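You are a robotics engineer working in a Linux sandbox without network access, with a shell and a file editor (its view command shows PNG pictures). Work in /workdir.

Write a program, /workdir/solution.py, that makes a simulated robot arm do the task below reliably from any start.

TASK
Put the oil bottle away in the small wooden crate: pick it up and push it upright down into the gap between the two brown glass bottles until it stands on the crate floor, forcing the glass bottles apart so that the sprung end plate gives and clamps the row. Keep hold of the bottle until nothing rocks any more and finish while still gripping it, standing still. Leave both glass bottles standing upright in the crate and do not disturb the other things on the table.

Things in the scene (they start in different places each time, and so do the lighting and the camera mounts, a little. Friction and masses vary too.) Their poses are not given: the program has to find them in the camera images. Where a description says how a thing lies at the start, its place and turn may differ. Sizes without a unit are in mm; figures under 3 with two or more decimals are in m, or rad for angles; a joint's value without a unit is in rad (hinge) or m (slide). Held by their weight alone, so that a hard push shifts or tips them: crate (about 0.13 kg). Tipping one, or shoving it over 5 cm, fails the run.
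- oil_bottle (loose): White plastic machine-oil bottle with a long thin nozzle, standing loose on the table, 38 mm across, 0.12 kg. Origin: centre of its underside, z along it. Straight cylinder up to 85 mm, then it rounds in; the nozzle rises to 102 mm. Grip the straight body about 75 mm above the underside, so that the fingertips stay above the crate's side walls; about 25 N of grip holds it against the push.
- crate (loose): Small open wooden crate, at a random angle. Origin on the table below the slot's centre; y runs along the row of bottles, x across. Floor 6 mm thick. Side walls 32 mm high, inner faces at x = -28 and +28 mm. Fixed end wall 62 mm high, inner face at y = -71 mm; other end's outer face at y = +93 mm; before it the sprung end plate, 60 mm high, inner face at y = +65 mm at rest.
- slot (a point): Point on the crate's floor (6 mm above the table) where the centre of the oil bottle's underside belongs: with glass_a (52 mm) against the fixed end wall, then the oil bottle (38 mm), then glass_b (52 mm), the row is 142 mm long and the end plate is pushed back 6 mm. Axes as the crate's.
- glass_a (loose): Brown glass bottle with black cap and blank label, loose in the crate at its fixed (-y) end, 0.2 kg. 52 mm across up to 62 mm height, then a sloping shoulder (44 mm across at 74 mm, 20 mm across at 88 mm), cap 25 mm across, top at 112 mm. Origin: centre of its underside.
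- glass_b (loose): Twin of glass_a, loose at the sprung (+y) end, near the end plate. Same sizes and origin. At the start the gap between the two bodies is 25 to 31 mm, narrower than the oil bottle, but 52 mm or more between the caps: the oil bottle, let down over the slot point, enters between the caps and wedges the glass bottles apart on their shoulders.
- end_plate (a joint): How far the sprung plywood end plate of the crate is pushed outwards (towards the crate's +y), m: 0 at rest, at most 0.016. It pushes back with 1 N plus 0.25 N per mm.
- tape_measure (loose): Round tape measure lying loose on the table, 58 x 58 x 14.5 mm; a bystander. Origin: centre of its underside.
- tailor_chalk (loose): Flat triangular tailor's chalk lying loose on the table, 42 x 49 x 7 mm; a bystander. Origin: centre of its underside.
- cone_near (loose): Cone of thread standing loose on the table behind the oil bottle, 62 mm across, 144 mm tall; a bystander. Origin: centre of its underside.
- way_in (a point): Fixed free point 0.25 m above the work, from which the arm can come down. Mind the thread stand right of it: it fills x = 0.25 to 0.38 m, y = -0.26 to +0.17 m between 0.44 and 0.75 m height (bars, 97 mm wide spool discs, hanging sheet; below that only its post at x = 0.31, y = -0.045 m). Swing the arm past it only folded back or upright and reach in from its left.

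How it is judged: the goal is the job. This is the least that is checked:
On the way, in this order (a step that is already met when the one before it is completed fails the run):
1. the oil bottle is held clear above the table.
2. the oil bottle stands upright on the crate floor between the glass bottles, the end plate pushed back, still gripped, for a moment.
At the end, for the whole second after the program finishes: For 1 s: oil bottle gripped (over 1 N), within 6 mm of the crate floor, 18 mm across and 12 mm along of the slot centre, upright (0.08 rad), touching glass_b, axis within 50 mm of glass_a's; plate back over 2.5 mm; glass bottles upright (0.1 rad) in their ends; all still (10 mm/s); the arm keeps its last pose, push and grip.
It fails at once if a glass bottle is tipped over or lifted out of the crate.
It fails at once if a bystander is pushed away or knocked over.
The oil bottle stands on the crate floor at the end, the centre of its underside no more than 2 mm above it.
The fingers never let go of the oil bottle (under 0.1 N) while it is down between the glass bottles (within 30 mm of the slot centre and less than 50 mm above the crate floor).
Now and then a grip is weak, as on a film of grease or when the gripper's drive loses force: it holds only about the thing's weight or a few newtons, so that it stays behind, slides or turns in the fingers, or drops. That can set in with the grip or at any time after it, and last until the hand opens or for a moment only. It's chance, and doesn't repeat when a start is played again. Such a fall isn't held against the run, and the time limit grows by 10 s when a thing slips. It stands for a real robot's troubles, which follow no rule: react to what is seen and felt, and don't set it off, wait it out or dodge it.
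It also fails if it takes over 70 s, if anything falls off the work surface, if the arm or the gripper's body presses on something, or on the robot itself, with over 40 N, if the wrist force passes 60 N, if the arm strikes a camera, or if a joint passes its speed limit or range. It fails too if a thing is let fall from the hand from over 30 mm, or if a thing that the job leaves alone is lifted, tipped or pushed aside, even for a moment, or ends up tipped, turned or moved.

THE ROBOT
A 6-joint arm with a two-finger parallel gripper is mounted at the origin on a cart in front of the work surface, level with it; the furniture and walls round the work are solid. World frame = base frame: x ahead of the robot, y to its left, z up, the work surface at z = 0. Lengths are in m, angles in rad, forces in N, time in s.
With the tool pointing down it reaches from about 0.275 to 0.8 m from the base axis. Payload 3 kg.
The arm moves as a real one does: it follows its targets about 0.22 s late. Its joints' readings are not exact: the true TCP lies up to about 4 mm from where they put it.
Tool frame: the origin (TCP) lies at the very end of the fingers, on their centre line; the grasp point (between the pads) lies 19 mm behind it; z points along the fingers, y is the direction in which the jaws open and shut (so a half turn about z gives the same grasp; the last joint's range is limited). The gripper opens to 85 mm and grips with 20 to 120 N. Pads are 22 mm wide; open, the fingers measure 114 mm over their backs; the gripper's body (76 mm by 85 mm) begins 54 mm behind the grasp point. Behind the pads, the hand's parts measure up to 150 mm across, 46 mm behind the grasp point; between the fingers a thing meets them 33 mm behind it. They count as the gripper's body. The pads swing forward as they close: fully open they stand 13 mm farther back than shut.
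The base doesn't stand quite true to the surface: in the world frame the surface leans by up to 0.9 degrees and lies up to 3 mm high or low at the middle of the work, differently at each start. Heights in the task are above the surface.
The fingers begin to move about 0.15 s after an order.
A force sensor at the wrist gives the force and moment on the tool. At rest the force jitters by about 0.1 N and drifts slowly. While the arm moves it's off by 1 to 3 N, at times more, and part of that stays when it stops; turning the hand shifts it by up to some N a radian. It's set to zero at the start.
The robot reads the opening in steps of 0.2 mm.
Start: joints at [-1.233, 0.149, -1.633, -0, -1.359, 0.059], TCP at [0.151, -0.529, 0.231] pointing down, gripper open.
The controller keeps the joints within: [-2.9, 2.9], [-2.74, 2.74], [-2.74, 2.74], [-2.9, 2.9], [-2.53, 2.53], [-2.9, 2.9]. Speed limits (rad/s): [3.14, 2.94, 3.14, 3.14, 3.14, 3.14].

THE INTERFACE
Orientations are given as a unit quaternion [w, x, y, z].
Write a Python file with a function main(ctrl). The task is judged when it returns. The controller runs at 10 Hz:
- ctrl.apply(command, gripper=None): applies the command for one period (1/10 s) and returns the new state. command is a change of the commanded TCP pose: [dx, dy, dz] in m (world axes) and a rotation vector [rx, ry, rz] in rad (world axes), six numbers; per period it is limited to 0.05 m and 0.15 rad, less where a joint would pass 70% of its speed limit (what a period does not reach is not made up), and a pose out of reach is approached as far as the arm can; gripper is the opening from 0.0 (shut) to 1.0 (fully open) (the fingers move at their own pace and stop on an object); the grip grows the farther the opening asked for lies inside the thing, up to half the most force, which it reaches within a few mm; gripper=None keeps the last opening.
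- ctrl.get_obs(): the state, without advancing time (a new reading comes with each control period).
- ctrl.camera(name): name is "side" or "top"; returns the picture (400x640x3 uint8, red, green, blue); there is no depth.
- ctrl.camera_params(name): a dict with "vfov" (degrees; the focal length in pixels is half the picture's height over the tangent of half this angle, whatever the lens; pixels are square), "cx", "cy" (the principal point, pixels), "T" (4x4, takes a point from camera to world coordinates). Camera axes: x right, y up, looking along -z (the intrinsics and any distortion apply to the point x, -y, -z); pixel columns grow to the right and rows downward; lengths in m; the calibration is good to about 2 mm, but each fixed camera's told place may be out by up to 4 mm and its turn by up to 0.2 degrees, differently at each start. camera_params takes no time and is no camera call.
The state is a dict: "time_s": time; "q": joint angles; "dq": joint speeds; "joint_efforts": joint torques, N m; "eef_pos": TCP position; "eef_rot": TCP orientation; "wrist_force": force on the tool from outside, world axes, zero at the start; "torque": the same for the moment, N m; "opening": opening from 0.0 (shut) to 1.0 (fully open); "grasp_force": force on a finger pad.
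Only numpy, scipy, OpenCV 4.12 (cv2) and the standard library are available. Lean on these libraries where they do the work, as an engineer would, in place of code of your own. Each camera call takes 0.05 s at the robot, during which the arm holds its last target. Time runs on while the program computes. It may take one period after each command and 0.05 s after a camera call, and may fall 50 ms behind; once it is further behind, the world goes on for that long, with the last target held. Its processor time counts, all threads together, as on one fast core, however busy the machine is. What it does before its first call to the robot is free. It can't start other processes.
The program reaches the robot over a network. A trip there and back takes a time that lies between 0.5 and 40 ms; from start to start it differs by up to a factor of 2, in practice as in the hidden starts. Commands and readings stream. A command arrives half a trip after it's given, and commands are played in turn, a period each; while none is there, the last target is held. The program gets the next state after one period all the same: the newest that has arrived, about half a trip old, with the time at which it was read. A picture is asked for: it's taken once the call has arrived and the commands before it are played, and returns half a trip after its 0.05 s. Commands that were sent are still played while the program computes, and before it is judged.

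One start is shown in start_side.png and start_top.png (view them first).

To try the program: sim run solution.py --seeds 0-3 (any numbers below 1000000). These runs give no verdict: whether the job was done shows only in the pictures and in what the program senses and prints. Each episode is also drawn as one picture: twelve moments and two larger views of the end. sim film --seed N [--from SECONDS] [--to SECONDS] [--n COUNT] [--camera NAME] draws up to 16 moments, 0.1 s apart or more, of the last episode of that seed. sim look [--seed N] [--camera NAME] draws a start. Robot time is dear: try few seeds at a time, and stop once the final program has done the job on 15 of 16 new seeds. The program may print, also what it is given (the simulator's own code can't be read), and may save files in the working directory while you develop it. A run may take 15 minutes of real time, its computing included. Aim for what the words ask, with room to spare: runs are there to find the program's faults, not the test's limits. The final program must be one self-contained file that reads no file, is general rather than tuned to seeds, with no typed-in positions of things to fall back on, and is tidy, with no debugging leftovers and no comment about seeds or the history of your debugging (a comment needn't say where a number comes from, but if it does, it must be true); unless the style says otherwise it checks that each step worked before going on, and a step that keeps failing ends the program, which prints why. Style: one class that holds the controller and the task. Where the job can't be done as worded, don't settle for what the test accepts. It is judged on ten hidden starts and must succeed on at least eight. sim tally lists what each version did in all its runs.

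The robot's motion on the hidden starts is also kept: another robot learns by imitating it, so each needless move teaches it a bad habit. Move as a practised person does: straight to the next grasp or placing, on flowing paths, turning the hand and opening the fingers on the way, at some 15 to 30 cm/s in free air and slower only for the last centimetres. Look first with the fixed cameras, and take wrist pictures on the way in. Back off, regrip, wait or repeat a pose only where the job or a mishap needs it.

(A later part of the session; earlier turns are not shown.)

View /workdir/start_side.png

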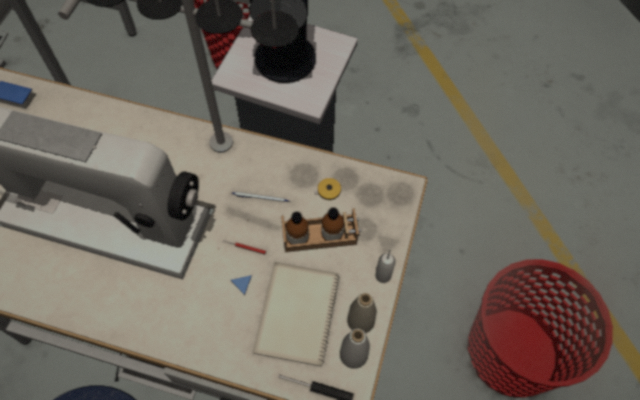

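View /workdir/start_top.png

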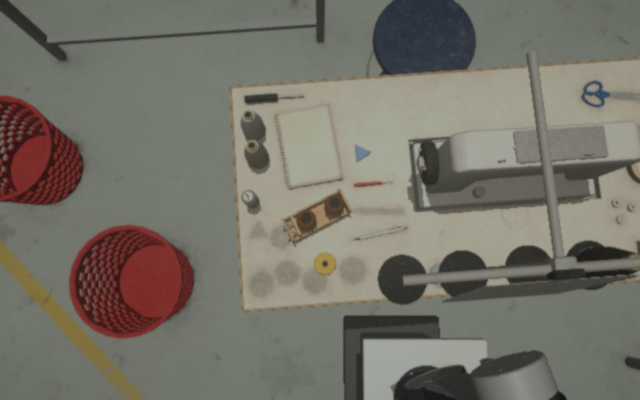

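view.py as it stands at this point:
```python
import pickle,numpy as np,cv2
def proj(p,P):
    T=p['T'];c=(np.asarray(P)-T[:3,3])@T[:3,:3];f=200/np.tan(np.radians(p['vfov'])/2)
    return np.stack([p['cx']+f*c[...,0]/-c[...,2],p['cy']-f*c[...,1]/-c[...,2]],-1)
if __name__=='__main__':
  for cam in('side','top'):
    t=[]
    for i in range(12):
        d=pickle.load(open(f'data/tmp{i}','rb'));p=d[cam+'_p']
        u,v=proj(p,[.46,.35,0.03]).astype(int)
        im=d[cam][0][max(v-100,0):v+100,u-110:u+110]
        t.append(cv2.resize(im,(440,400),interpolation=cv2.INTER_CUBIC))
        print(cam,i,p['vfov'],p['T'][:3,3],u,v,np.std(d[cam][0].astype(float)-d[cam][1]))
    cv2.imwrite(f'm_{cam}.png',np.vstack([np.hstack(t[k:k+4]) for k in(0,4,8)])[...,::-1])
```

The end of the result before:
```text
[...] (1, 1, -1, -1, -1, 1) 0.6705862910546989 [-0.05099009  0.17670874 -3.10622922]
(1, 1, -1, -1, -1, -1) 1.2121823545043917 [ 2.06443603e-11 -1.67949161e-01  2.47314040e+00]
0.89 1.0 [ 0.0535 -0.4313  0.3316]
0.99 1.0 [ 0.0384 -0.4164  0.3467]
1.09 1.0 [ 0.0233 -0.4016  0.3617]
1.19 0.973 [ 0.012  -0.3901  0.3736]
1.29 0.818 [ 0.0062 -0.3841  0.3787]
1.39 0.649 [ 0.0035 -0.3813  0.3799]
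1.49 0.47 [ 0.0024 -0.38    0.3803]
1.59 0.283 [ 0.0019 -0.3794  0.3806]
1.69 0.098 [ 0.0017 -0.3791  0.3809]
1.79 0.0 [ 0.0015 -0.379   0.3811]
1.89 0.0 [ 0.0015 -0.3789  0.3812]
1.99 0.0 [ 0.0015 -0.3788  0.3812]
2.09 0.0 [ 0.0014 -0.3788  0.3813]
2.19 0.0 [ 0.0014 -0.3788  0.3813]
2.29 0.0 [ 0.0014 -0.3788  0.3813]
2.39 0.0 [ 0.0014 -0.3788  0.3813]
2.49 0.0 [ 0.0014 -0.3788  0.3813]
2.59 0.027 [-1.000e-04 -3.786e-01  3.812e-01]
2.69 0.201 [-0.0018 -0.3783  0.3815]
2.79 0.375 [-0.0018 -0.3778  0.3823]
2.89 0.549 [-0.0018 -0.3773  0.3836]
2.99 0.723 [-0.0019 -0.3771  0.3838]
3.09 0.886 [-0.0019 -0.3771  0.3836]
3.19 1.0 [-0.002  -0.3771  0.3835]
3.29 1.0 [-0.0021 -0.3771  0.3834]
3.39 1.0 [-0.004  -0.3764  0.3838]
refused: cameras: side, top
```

```bash
cd /workdir; cat > kin.py <<'E'
import numpy as np
from scipy.spatial.transform import Rotation as R
def ik(p):
    r=np.hypot(p[0],p[1]);q1=np.arctan2(p[1],p[0])+np.arcsin(.0323/r);x=np.sqrt(r*r-.0323**2);z=p[2]+.3186-.283
    d=np.hypot(x,z);a,b=.3768,.5043
    q2=np.arctan2(x,z)-np.arccos((a*a+d*d-b*b)/(2*a*d));q3=-np.arccos((d*d-a*a-b*b)/(2*a*b))
    return np.array([q1,q2,q3,0,q2-q3-np.pi])
E
cat > t1.py <<'E'
import numpy as np, pickle
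from scipy.interpolate import CubicSpline
def main(ctrl):
    o=ctrl.get_obs();cur=o['eef_pos'].copy();L=[];I=[]
    def snap():
        I.append((ctrl.get_obs(),{n:(ctrl.camera(n),ctrl.camera_params(n)) for n in('side','top')}))
    def path(W,v,dyaw=0,g=None):
        nonlocal cur
        W=np.array([cur]+W);s=np.r_[0,np.cumsum(np.linalg.norm(np.diff(W,axis=0),axis=1))]
        cs=CubicSpline(s,W,bc_type='natural');n=int(s[-1]/v*15)+1
        u0=0
        for k in range(1,n+1):
            t=k/n;u=t*t*(3-2*t);p=cs(u*s[-1])
            L.append(ctrl.apply(np.r_[p-cur,0,0,dyaw*(u-u0)],g));cur=p;u0=u
        for k in range(5):L.append(ctrl.apply(np.zeros(6)))
        print(cur,L[-1]['eef_pos'],L[-1]['q'].round(2),L[-1]['wrist_force'].round(1))
    snap()
    path([[.14,-.25,.38],[.145,0,.43]],.2);snap()
    path([[.16,.2,.40],[.27,.36,.33]],.15);snap()
    path([[.42,.37,.22]],.2);snap()
    path([[.38,.33,.16]],.2,1.57,.45);snap()
    pickle.dump((L,I),open('/workdir/t1.pkl','wb'))
E
sim run t1.py --seeds 0; python3 - <<'E'
import pickle,cv2,numpy as np
from view import proj
L,I=pickle.load(open('t1.pkl','rb'))
cv2.imwrite('a.png',np.vstack([np.hstack([i[1][c][0] for c in('side','top')]) for i in I[1:]])[...,::-1])
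t=[]
for i,P in((0,[.5,.35,.05]),(3,[.5,.38,.05]),(5,[.48,.38,.05]),(11,[.46,.34,.05])):
    d=pickle.load(open(f'data/tmp{i}','rb'));r=[]
    for c in('side','top'):
        u,v=proj(d[c+'_p'],[.42,.35,.05]).astype(int)
        r.append(cv2.resize(np.mean(d[c],0)[v-55:v+55,u-55:u+55],None,fx=4.5,fy=4.5,interpolation=cv2.INTER_CUBIC))
    t.append(np.vstack(r))
cv2.imwrite('b.png',np.hstack(t)[...,::-1]*1.4)
E
```

View /workdir/a.png

View /workdir/b.png

```text
seed 0: ran (14.57 s)
  peaks (forces smoothed over 0.04 s; joint_speed as a share of its limit): {'wrist_N': 0.93, 'joint_speed': 0.46}
  printed:
    [ 1.45000000e-01 -9.54097912e-18  4.30000000e-01] [ 0.14428272 -0.00054371  0.4307983 ] [ 0.22 -0.93 -2.    0.   -2.07  1.51] [-0.2  0.   0. ]
    [0.27 0.36 0.33] [0.26996291 0.35970268 0.33063228] [ 1.   -0.15 -1.73  0.   -1.56  2.29] [-0.1 -0.2 -0.1]
    [0.42 0.37 0.22] [0.41976189 0.36985041 0.22094973] [ 0.78  0.18 -1.62  0.   -1.34  2.07] [-0.  -0.1  0.1]
    [0.38 0.33 0.16] [0.38138211 0.33112633 0.16038864] [ 0.78  0.09 -1.85  0.   -1.21  1.15] [-0.6  0.3 -0.1]
seed 0 drawn, picture: /workdir/pics/film_14_0.png
1 run
[ WARN:0@0.227] global loadsave.cpp:1063 imwrite_ Unsupported depth image for selected encoder is fallbacked to CV_8U.
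```

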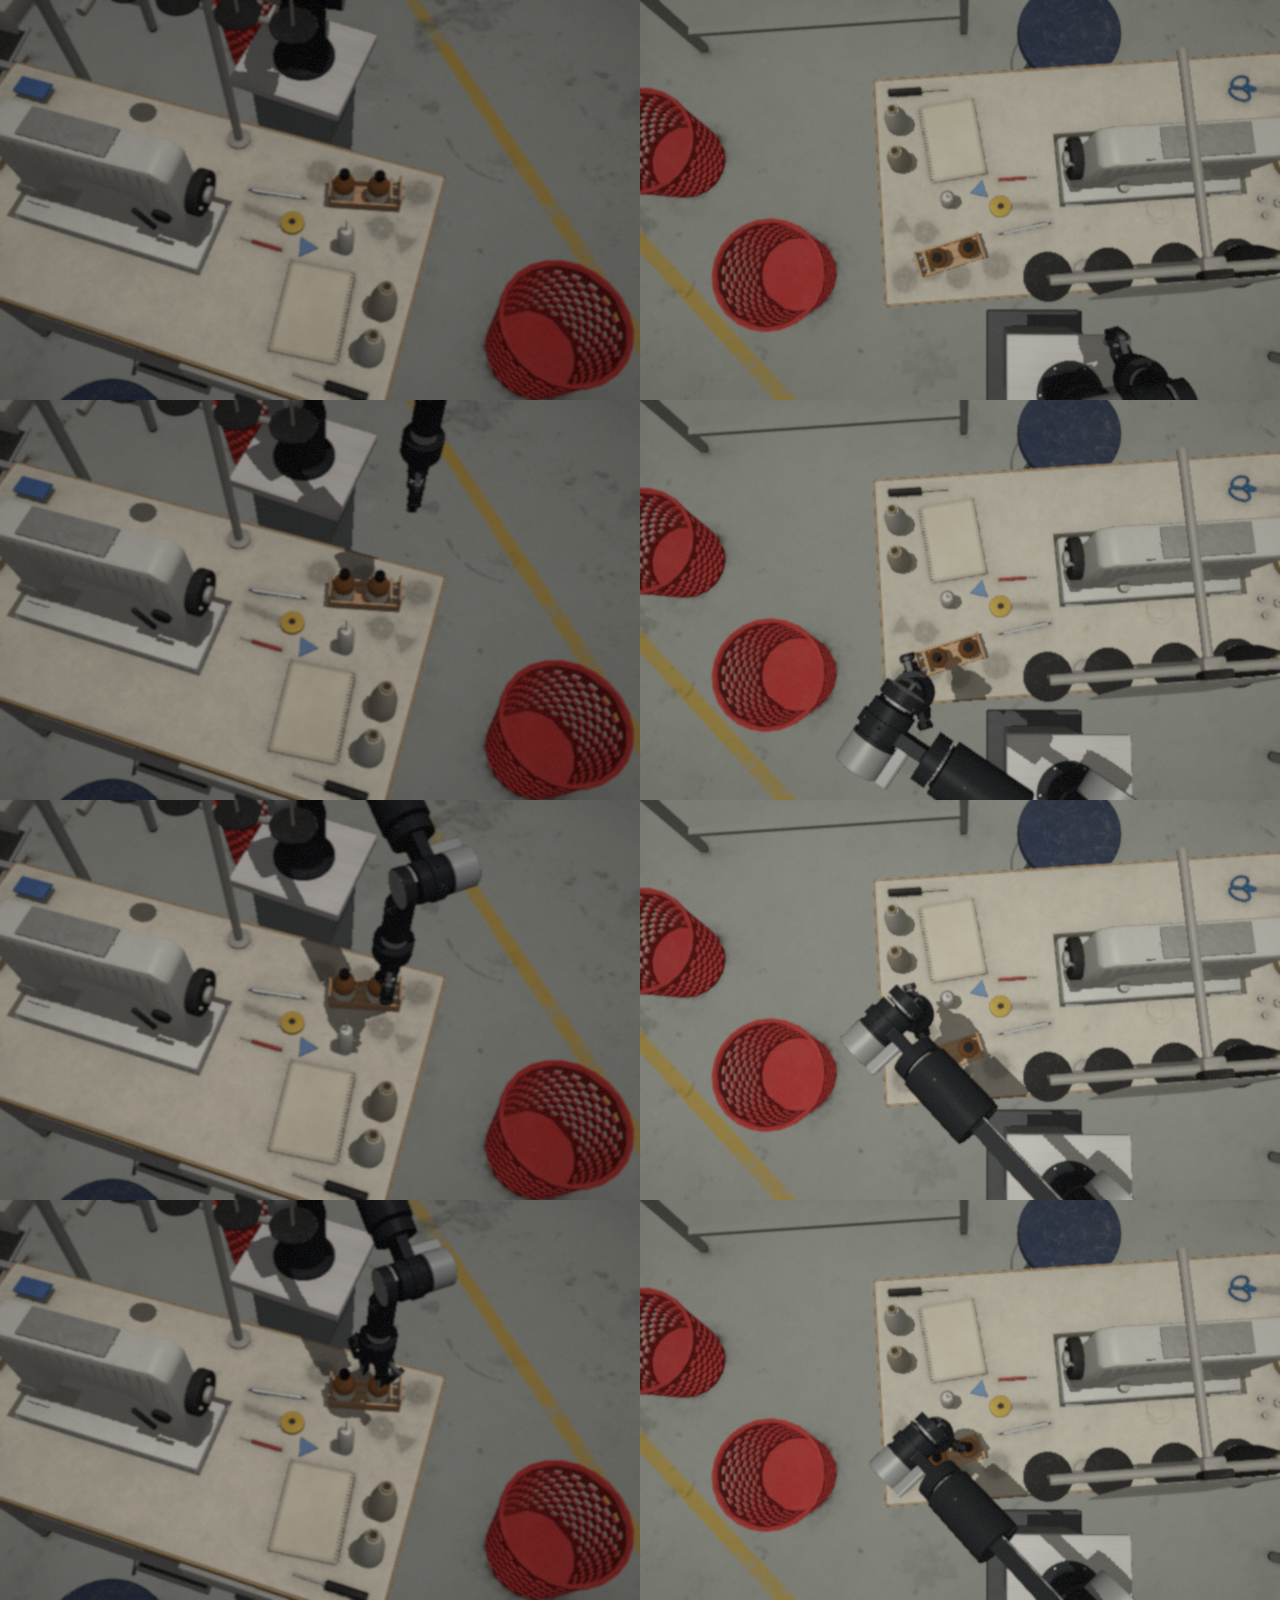

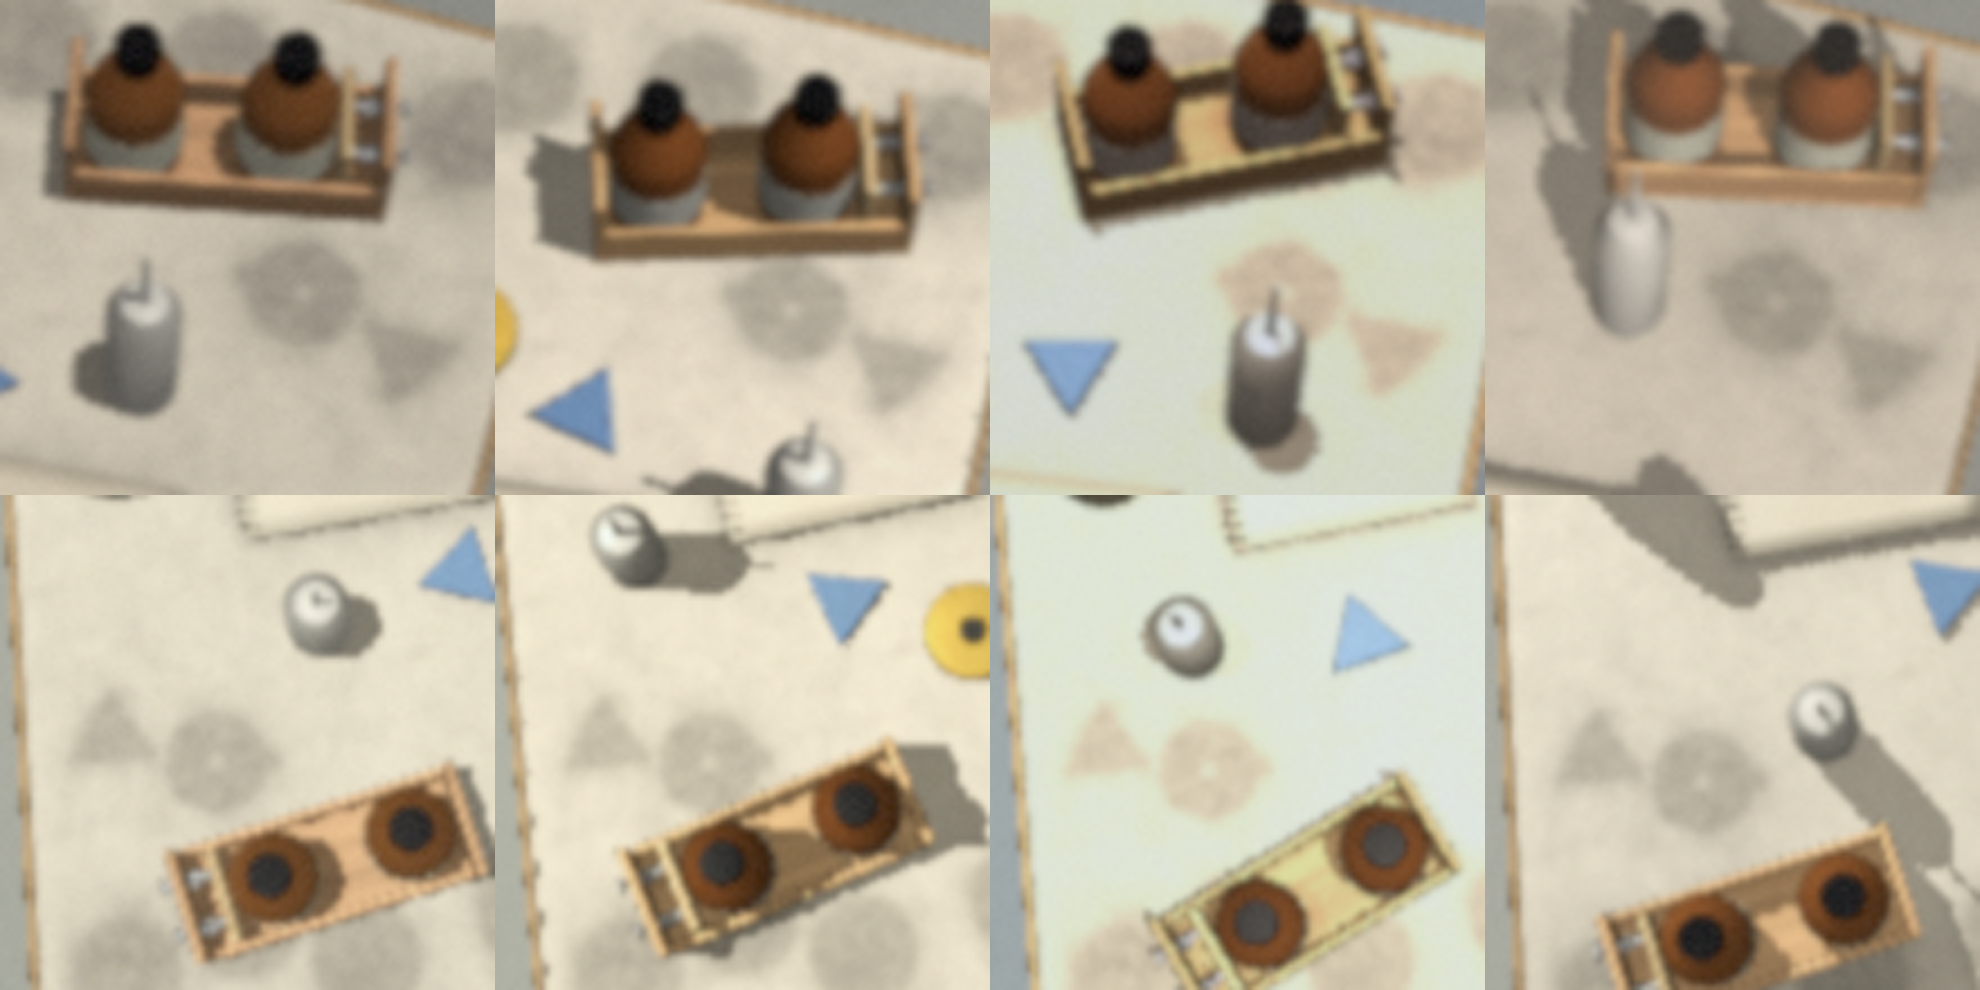

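```bash
cd /workdir; cat > vis.py <<'E'
import cv2
import numpy as np
from scipy import ndimage, optimize

cv2.setNumThreads(1)
FLOOR = 0.006
OIL_PROFILE = [(0.019, 0.0), (0.019, 0.085), (0.015, 0.094), (0.006, 0.102)]
GLASS_SHOULDER = [(0.026, FLOOR + 0.052), (0.026, FLOOR + 0.062), (0.022, FLOOR + 0.074)]
GLASS_CAP = [(0.0125, FLOOR + 0.098), (0.0125, FLOOR + 0.112)]


def revolved(profile):
    a = np.linspace(0, 2 * np.pi, 36, endpoint=False)
    return np.vstack([np.c_[r * np.cos(a), r * np.sin(a), np.full_like(a, z)] for r, z in profile])


class View:
    """One picture with its calibration."""

    def __init__(self, image, params):
        self.T = np.asarray(params["T"])
        self.focal = image.shape[0] / 2 / np.tan(np.radians(params["vfov"]) / 2)
        self.centre = np.array([params["cx"], params["cy"]]) - 0.5
        self.log = np.log(cv2.GaussianBlur(image.astype(np.float32), (0, 0), 0.6) + 12)
        self.grad = [cv2.Sobel(self.log, cv2.CV_32F, dx, 1 - dx, scale=0.125) for dx in (1, 0)]

    def project(self, points):
        c = (points - self.T[:3, 3]) @ self.T[:3, :3]
        return self.centre + self.focal * c[..., :2] * [1, -1] / -c[..., 2:]

    @staticmethod
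    def sample(image, pixels):
        return cv2.remap(image, pixels.astype(np.float32), None, cv2.INTER_CUBIC, borderMode=cv2.BORDER_REPLICATE)

    def plan(self, grid, z):
        return self.sample(self.log, self.project(np.dstack([grid, np.full(grid.shape[:2], z)])))

    def outline(self, points, count=48):
        hull = cv2.convexHull(self.project(points).astype(np.float32))[:, 0].astype(float)
        hull = np.vstack([hull, hull[:1]])
        s = np.r_[0, np.cumsum(np.linalg.norm(np.diff(hull, axis=0), axis=1))]
        t = np.linspace(0, s[-1], count, endpoint=False)
        pixels = np.c_[np.interp(t, s, hull[:, 0]), np.interp(t, s, hull[:, 1])]
        tangent = np.roll(pixels, -1, 0) - np.roll(pixels, 1, 0)
        normals = tangent[:, ::-1] * [1, -1]
        return pixels, normals / np.linalg.norm(normals, axis=1, keepdims=True)

    def edge_score(self, pixels, normals):
        gx, gy = (self.sample(g, pixels) for g in self.grad)
        nx, ny = normals[..., :1], normals[..., 1:]
        across = np.linalg.norm(gx * nx + gy * ny, axis=-1)
        along = np.linalg.norm(gx * ny - gy * nx, axis=-1)
        return (np.sqrt(across + 0.01) - np.sqrt(along + 0.01)).mean(-1)

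    def fit(self, shapes, xy, reach):
        xy = np.array(xy, float)
        for span, n in ((reach, 15), (0.002, 9)):
            origin = np.r_[xy, 0]
            steps = np.linspace(-span, span, n)
            shifts = np.stack(np.meshgrid(steps, steps, [0.0]), -1).reshape(-1, 3)
            score = 0
            for shape in shapes:
                pixels, normals = self.outline(shape + origin)
                middle = shape.mean(0) + origin
                moved = self.project(middle + shifts) - self.project(middle)
                score = score + self.edge_score(pixels + moved[:, None], normals) / len(shapes)
            xy += shifts[score.argmax(), :2]
        return xy, score.max()


CELL = 0.0025
def ground_grid(lo, hi):
    return np.stack(np.meshgrid(np.arange(lo[0], hi[0], CELL), np.arange(lo[1], hi[1], CELL), indexing="ij"), -1)

def ring_mean(image, inner, outer):
    n = int(outer / CELL) + 1
    r = np.hypot(*np.mgrid[-n:n + 1, -n:n + 1]) * CELL
    kernel = ((r >= inner) & (r <= outer)).astype(np.float32)
    return cv2.filter2D(image, -1, kernel / kernel.sum())

def peaks(score, grid, count):
    found = np.argwhere(score == ndimage.maximum_filter(score, 15))
    found = sorted(map(tuple, found), key=lambda i: -score[i])[:count]
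    return [(grid[i], score[i]) for i in found]

def find_glass(views):
    grid = ground_grid((0.2, 0.0), (0.8, 0.7))
    maps = []
    for view in views:
        body, cap = view.plan(grid, 0.078), view.plan(grid, 0.115)
        brown = ring_mean(body[..., 0] - body[..., 2], 0.014, 0.023)
        dark = np.median(body[..., 1]) - ring_mean(body[..., 1], 0, 0.023)
        black = ring_mean(cap[..., 0], 0.016, 0.022) - ring_mean(cap[..., 0], 0, 0.010)
        brown -= ring_mean(cap[..., 0] - cap[..., 2], 0, 0.010)
        maps.append(ndimage.maximum_filter(np.clip(brown,0,None) * np.clip(dark,0,None), 3))
    return peaks(np.sqrt(maps[0]*maps[1]), grid, 4)

def find_oil(views):
    grid = ground_grid((0.2, 0.0), (0.8, 0.7))
    maps = []
    for view in views:
        blue = view.plan(grid, 0.095)[..., 2]
        maps.append(ndimage.maximum_filter(ring_mean(blue, 0, 0.012) - ring_mean(blue, 0.016, 0.024), 5))
    return peaks(ndimage.gaussian_filter(np.minimum(*maps),1), grid, 8)
E
cat > tv.py <<'E'
from vis import *
import pickle,time
np.set_printoptions(precision=1,suppress=True,linewidth=200)
tiles=[]
for i in range(12):
    d=pickle.load(open(f'data/tmp{i}','rb'));t=time.time()
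    V=[View(d[c][0],d[c+'_p']) for c in('side','top')]
    G=find_glass(V);O=find_oil(V)
    print(i,'glass',[round(float(g[1]),2) for g in G],'oil',[round(float(g[1]),2) for g in O])
    gs=[revolved(GLASS_SHOULDER),revolved(GLASS_CAP)];os_=[revolved(OIL_PROFILE)]
    gf=[[v.fit(gs,g[0],.01) for v in V] for g in G[:2]]
    of=[[v.fit(os_,g[0],.01) for v in V] for g in O]
    print('   oil edge',[(round(a[1],2),round(b[1],2)) for a,b in of])
    of=max(of,key=lambda a:a[0][1]+a[1][1])
    print('   diff',[(a[0]-b[0])*1e3 for a,b in gf+[of]],'sep',[round(np.linalg.norm(gf[0][k][0]-gf[1][k][0])*1e3,1) for k in(0,1)],of[0][0]*1e3,(gf[0][0][0]+gf[1][0][0])*500,round(time.time()-t,2))
    r=[]
    for k,c in enumerate(('side','top')):
        v=V[k];u0=(v.project(np.array([.44,.36,.05]))-60).astype(int)
        im=cv2.resize(d[c][0][u0[1]:u0[1]+120,u0[0]:u0[0]+120],None,fx=4,fy=4,interpolation=cv2.INTER_CUBIC);im=cv2.convertScaleAbs(im,alpha=1.4)
        for sh,f in((gs,gf[0]),(gs,gf[1]),(os_,of)):
            for s in sh:
                for p in v.outline(s+np.r_[f[k][0],0],24)[0]:cv2.circle(im,tuple(((p-u0+.5)*4).astype(int)),1,(0,255,0),-1)
        r.append(im)
    tiles.append(np.hstack(r))
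cv2.imwrite('a.png',np.vstack([np.hstack(tiles[k:k+2]) for k in(0,2,4)])[...,::-1])
cv2.imwrite('b.png',np.vstack([np.hstack(tiles[k:k+2]) for k in(6,8,10)])[...,::-1])
E
python3 tv.py | sed 's/np.float[0-9]*//g'
```

View /workdir/b.png

```text
0 glass [0.59, 0.59, 0.59, 0.58] oil [0.34, 0.33, 0.31, 0.28, 0.26, 0.25, 0.23, 0.23]
   oil edge [((0.07), (0.05)), ((0.0), (0.02)), ((0.12), (0.0)), ((0.03), (0.1)), ((0.12), (0.07)), ((0.1), (0.07)), ((0.1), (0.04)), ((-0.03), (0.04))]
   diff [array([-1.9,  6.2]), array([-2.4,  6.2]), array([16.6,  8.6])] sep [(0.4), (0.1)] [343.6 251.6] [367.8 265.9] 0.17
1 glass [0.58, 0.57, 0.1, 0.1] oil [0.42, 0.35, 0.3, 0.29, 0.28, 0.28, 0.27, 0.26]
   oil edge [((0.04), (0.1)), ((0.07), (0.11)), ((0.03), (0.03)), ((0.06), (0.02)), ((0.04), (0.02)), ((0.08), (0.06)), ((0.06), (0.04)), ((0.03), (0.05))]
   diff [array([7.1, 7.1]), array([6.2, 7.6]), array([0.9, 3.4])] sep [(78.6), (79.6)] [578.6  23. ] [344.4 300.8] 0.17
2 glass [0.67, 0.67, 0.66, 0.66] oil [0.34, 0.33, 0.29, 0.29, 0.28, 0.27, 0.25, 0.24]
   oil edge [((-0.0), (0.06)), ((0.02), (0.03)), ((0.09), (0.08)), ((0.04), (0.04)), ((0.04), (0.04)), ((0.05), (0.02)), ((0.06), (0.05)), ((0.02), (0.04))]
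   diff [array([ 5.7, -2.4]), array([ 5.7, -2.4]), array([ 1.4, 21.1])] sep [(0.1), (0.1)] [450.2 242. ] [472.9 260.5] 0.15
3 glass [0.7, 0.68, 0.06, 0.04] oil [0.41, 0.35, 0.29, 0.27, 0.25, 0.25, 0.24, 0.23]
   oil edge [((0.05), (0.11)), ((0.12), (0.03)), ((0.09), (0.06)), ((0.11), (0.05)), ((0.06), (0.05)), ((0.1), (0.09)), ((0.03), (0.04)), ((0.07), (0.02))]
   diff [array([8.1, 5.7]), array([8.1, 6.6]), array([-18.6,  -2.4])] sep [(79.6), (80.5)] [540.9 381.7] [372.5 328.1] 0.16
4 glass [0.45, 0.45, 0.45, 0.42] oil [0.39, 0.33, 0.33, 0.28, 0.28, 0.26, 0.25, 0.24]
   oil edge [((0.07), (0.12)), ((0.07), (0.02)), ((0.13), (0.01)), ((0.05), (0.01)), ((0.07), (0.06)), ((0.08), (0.08)), ((0.09), (0.08)), ((0.07), (0.09))]
   diff [array([5.7, 0. ]), array([5.7, 0. ]), array([-2.4, -2.9])] sep [(0.1), (0.1)] [401.1 301.6] [388.8 339.9] 0.15
5 glass [0.61, 0.61, 0.61, 0.6] oil [0.37, 0.36, 0.34, 0.31, 0.3, 0.28, 0.28, 0.28]
   oil edge [((0.1), (0.1)), ((0.14), (0.1)), ((0.03), (0.06)), ((0.04), (0.06)), ((0.03), (0.04)), ((0.03), (0.11)), ((0.07), (0.08)), ((0.05), (0.08))]
   diff [array([3.3, 1.9]), array([3.3, 2.4]), array([21.5,  0. ])] sep [(0.1), (0.4)] [519.5   3. ] [319.5 340.9] 0.15
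6 glass [0.42, 0.38, 0.1, 0.1] oil [0.38, 0.26, 0.25, 0.23, 0.23, 0.23, 0.22, 0.21]
   oil edge [((0.06), (0.1)), ((0.16), (0.02)), ((0.08), (0.08)), ((0.03), (0.04)), ((0.09), (0.11)), ((0.06), (0.09)), ((0.09), (0.08)), ((0.04), (0.07))]
   diff [array([4.8, 9.1]), array([4.3, 8.6]), array([-15.4,  -2.9])] sep [(78.7), (78.6)] [720.5 409.4] [384.5 343.1] 0.15
7 glass [0.44, 0.44, 0.44, 0.44] oil [0.37, 0.31, 0.26, 0.24, 0.24, 0.23, 0.23, 0.23]
   oil edge [((0.04), (0.08)), ((0.01), (0.05)), ((0.07), (0.06)), ((0.06), (0.02)), ((0.11), (0.11)), ((0.03), (0.11)), ((0.03), (0.04)), ((0.06), (0.11))]
   diff [array([ 2.4, -1.4]), array([ 2.4, -1.4]), array([9.5, 0. ])] sep [(0.4), (0.4)] [653.6 398.7] [316.4 297.3] 0.15
8 glass [0.52, 0.52, 0.42, 0.42] oil [0.47, 0.41, 0.36, 0.33, 0.33, 0.32, 0.31, 0.27]
   oil edge [((0.25), (0.03)), ((0.05), (0.1)), ((0.11), (0.1)), ((0.09), (0.06)), ((0.01), (0.13)), ((0.02), (0.02)), ((0.07), (-0.0)), ((0.03), (0.06))]
   diff [array([0.5, 1.9]), array([1. , 1.9]), array([ 3.3, -1.9])] sep [(0.1), (0.4)] [546.6  26.1] [470.1 220.5] 0.15
9 glass [0.46, 0.46, 0.46, 0.46] oil [0.37, 0.32, 0.31, 0.29, 0.29, 0.25, 0.24, 0.24]
   oil edge [((0.1), (0.07)), ((0.1), (0.08)), ((0.02), (0.06)), ((0.02), (0.04)), ((0.01), (0.09)), ((0.06), (0.03)), ((0.02), (0.1)), ((0.12), (0.08))]
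   diff [array([-1. ,  3.3]), array([-1. ,  3.4]), array([ 16.3, -19.1])] sep [(0.1), (0.1)] [313.2 320.5] [340.9 327.4] 0.15
10 glass [0.23, 0.23, 0.23, 0.16] oil [0.25, 0.23, 0.23, 0.19, 0.19, 0.19, 0.19, 0.17]
   oil edge [((0.08), (0.1)), ((0.1), (0.08)), ((0.04), (0.07)), ((0.03), (0.03)), ((0.08), (0.04)), ((0.02), (0.01)), ((0.03), (0.04)), ((0.02), (0.08))]
   diff [array([-0.5,  4.8]), array([-0.9,  4.8]), array([10.6,  8.1])] sep [(0.4), (0.1)] [346.1 297. ] [333.8 336.9] 0.15
11 glass [0.36, 0.36, 0.36, 0.06] oil [0.34, 0.26, 0.23, 0.21, 0.21, 0.21, 0.2, 0.19]
   oil edge [((0.09), (0.03)), ((0.06), (0.11)), ((0.01), (0.04)), ((0.04), (0.06)), ((0.1), (0.12)), ((0.03), (0.08)), ((0.11), (0.12)), ((0.14), (0.25))]
   diff [array([15.8,  2.9]), array([15.3,  2.9]), array([11.4,  4.3])] sep [(78.8), (79.0)] [446.1 305.4] [337.8 328.1] 0.15
```

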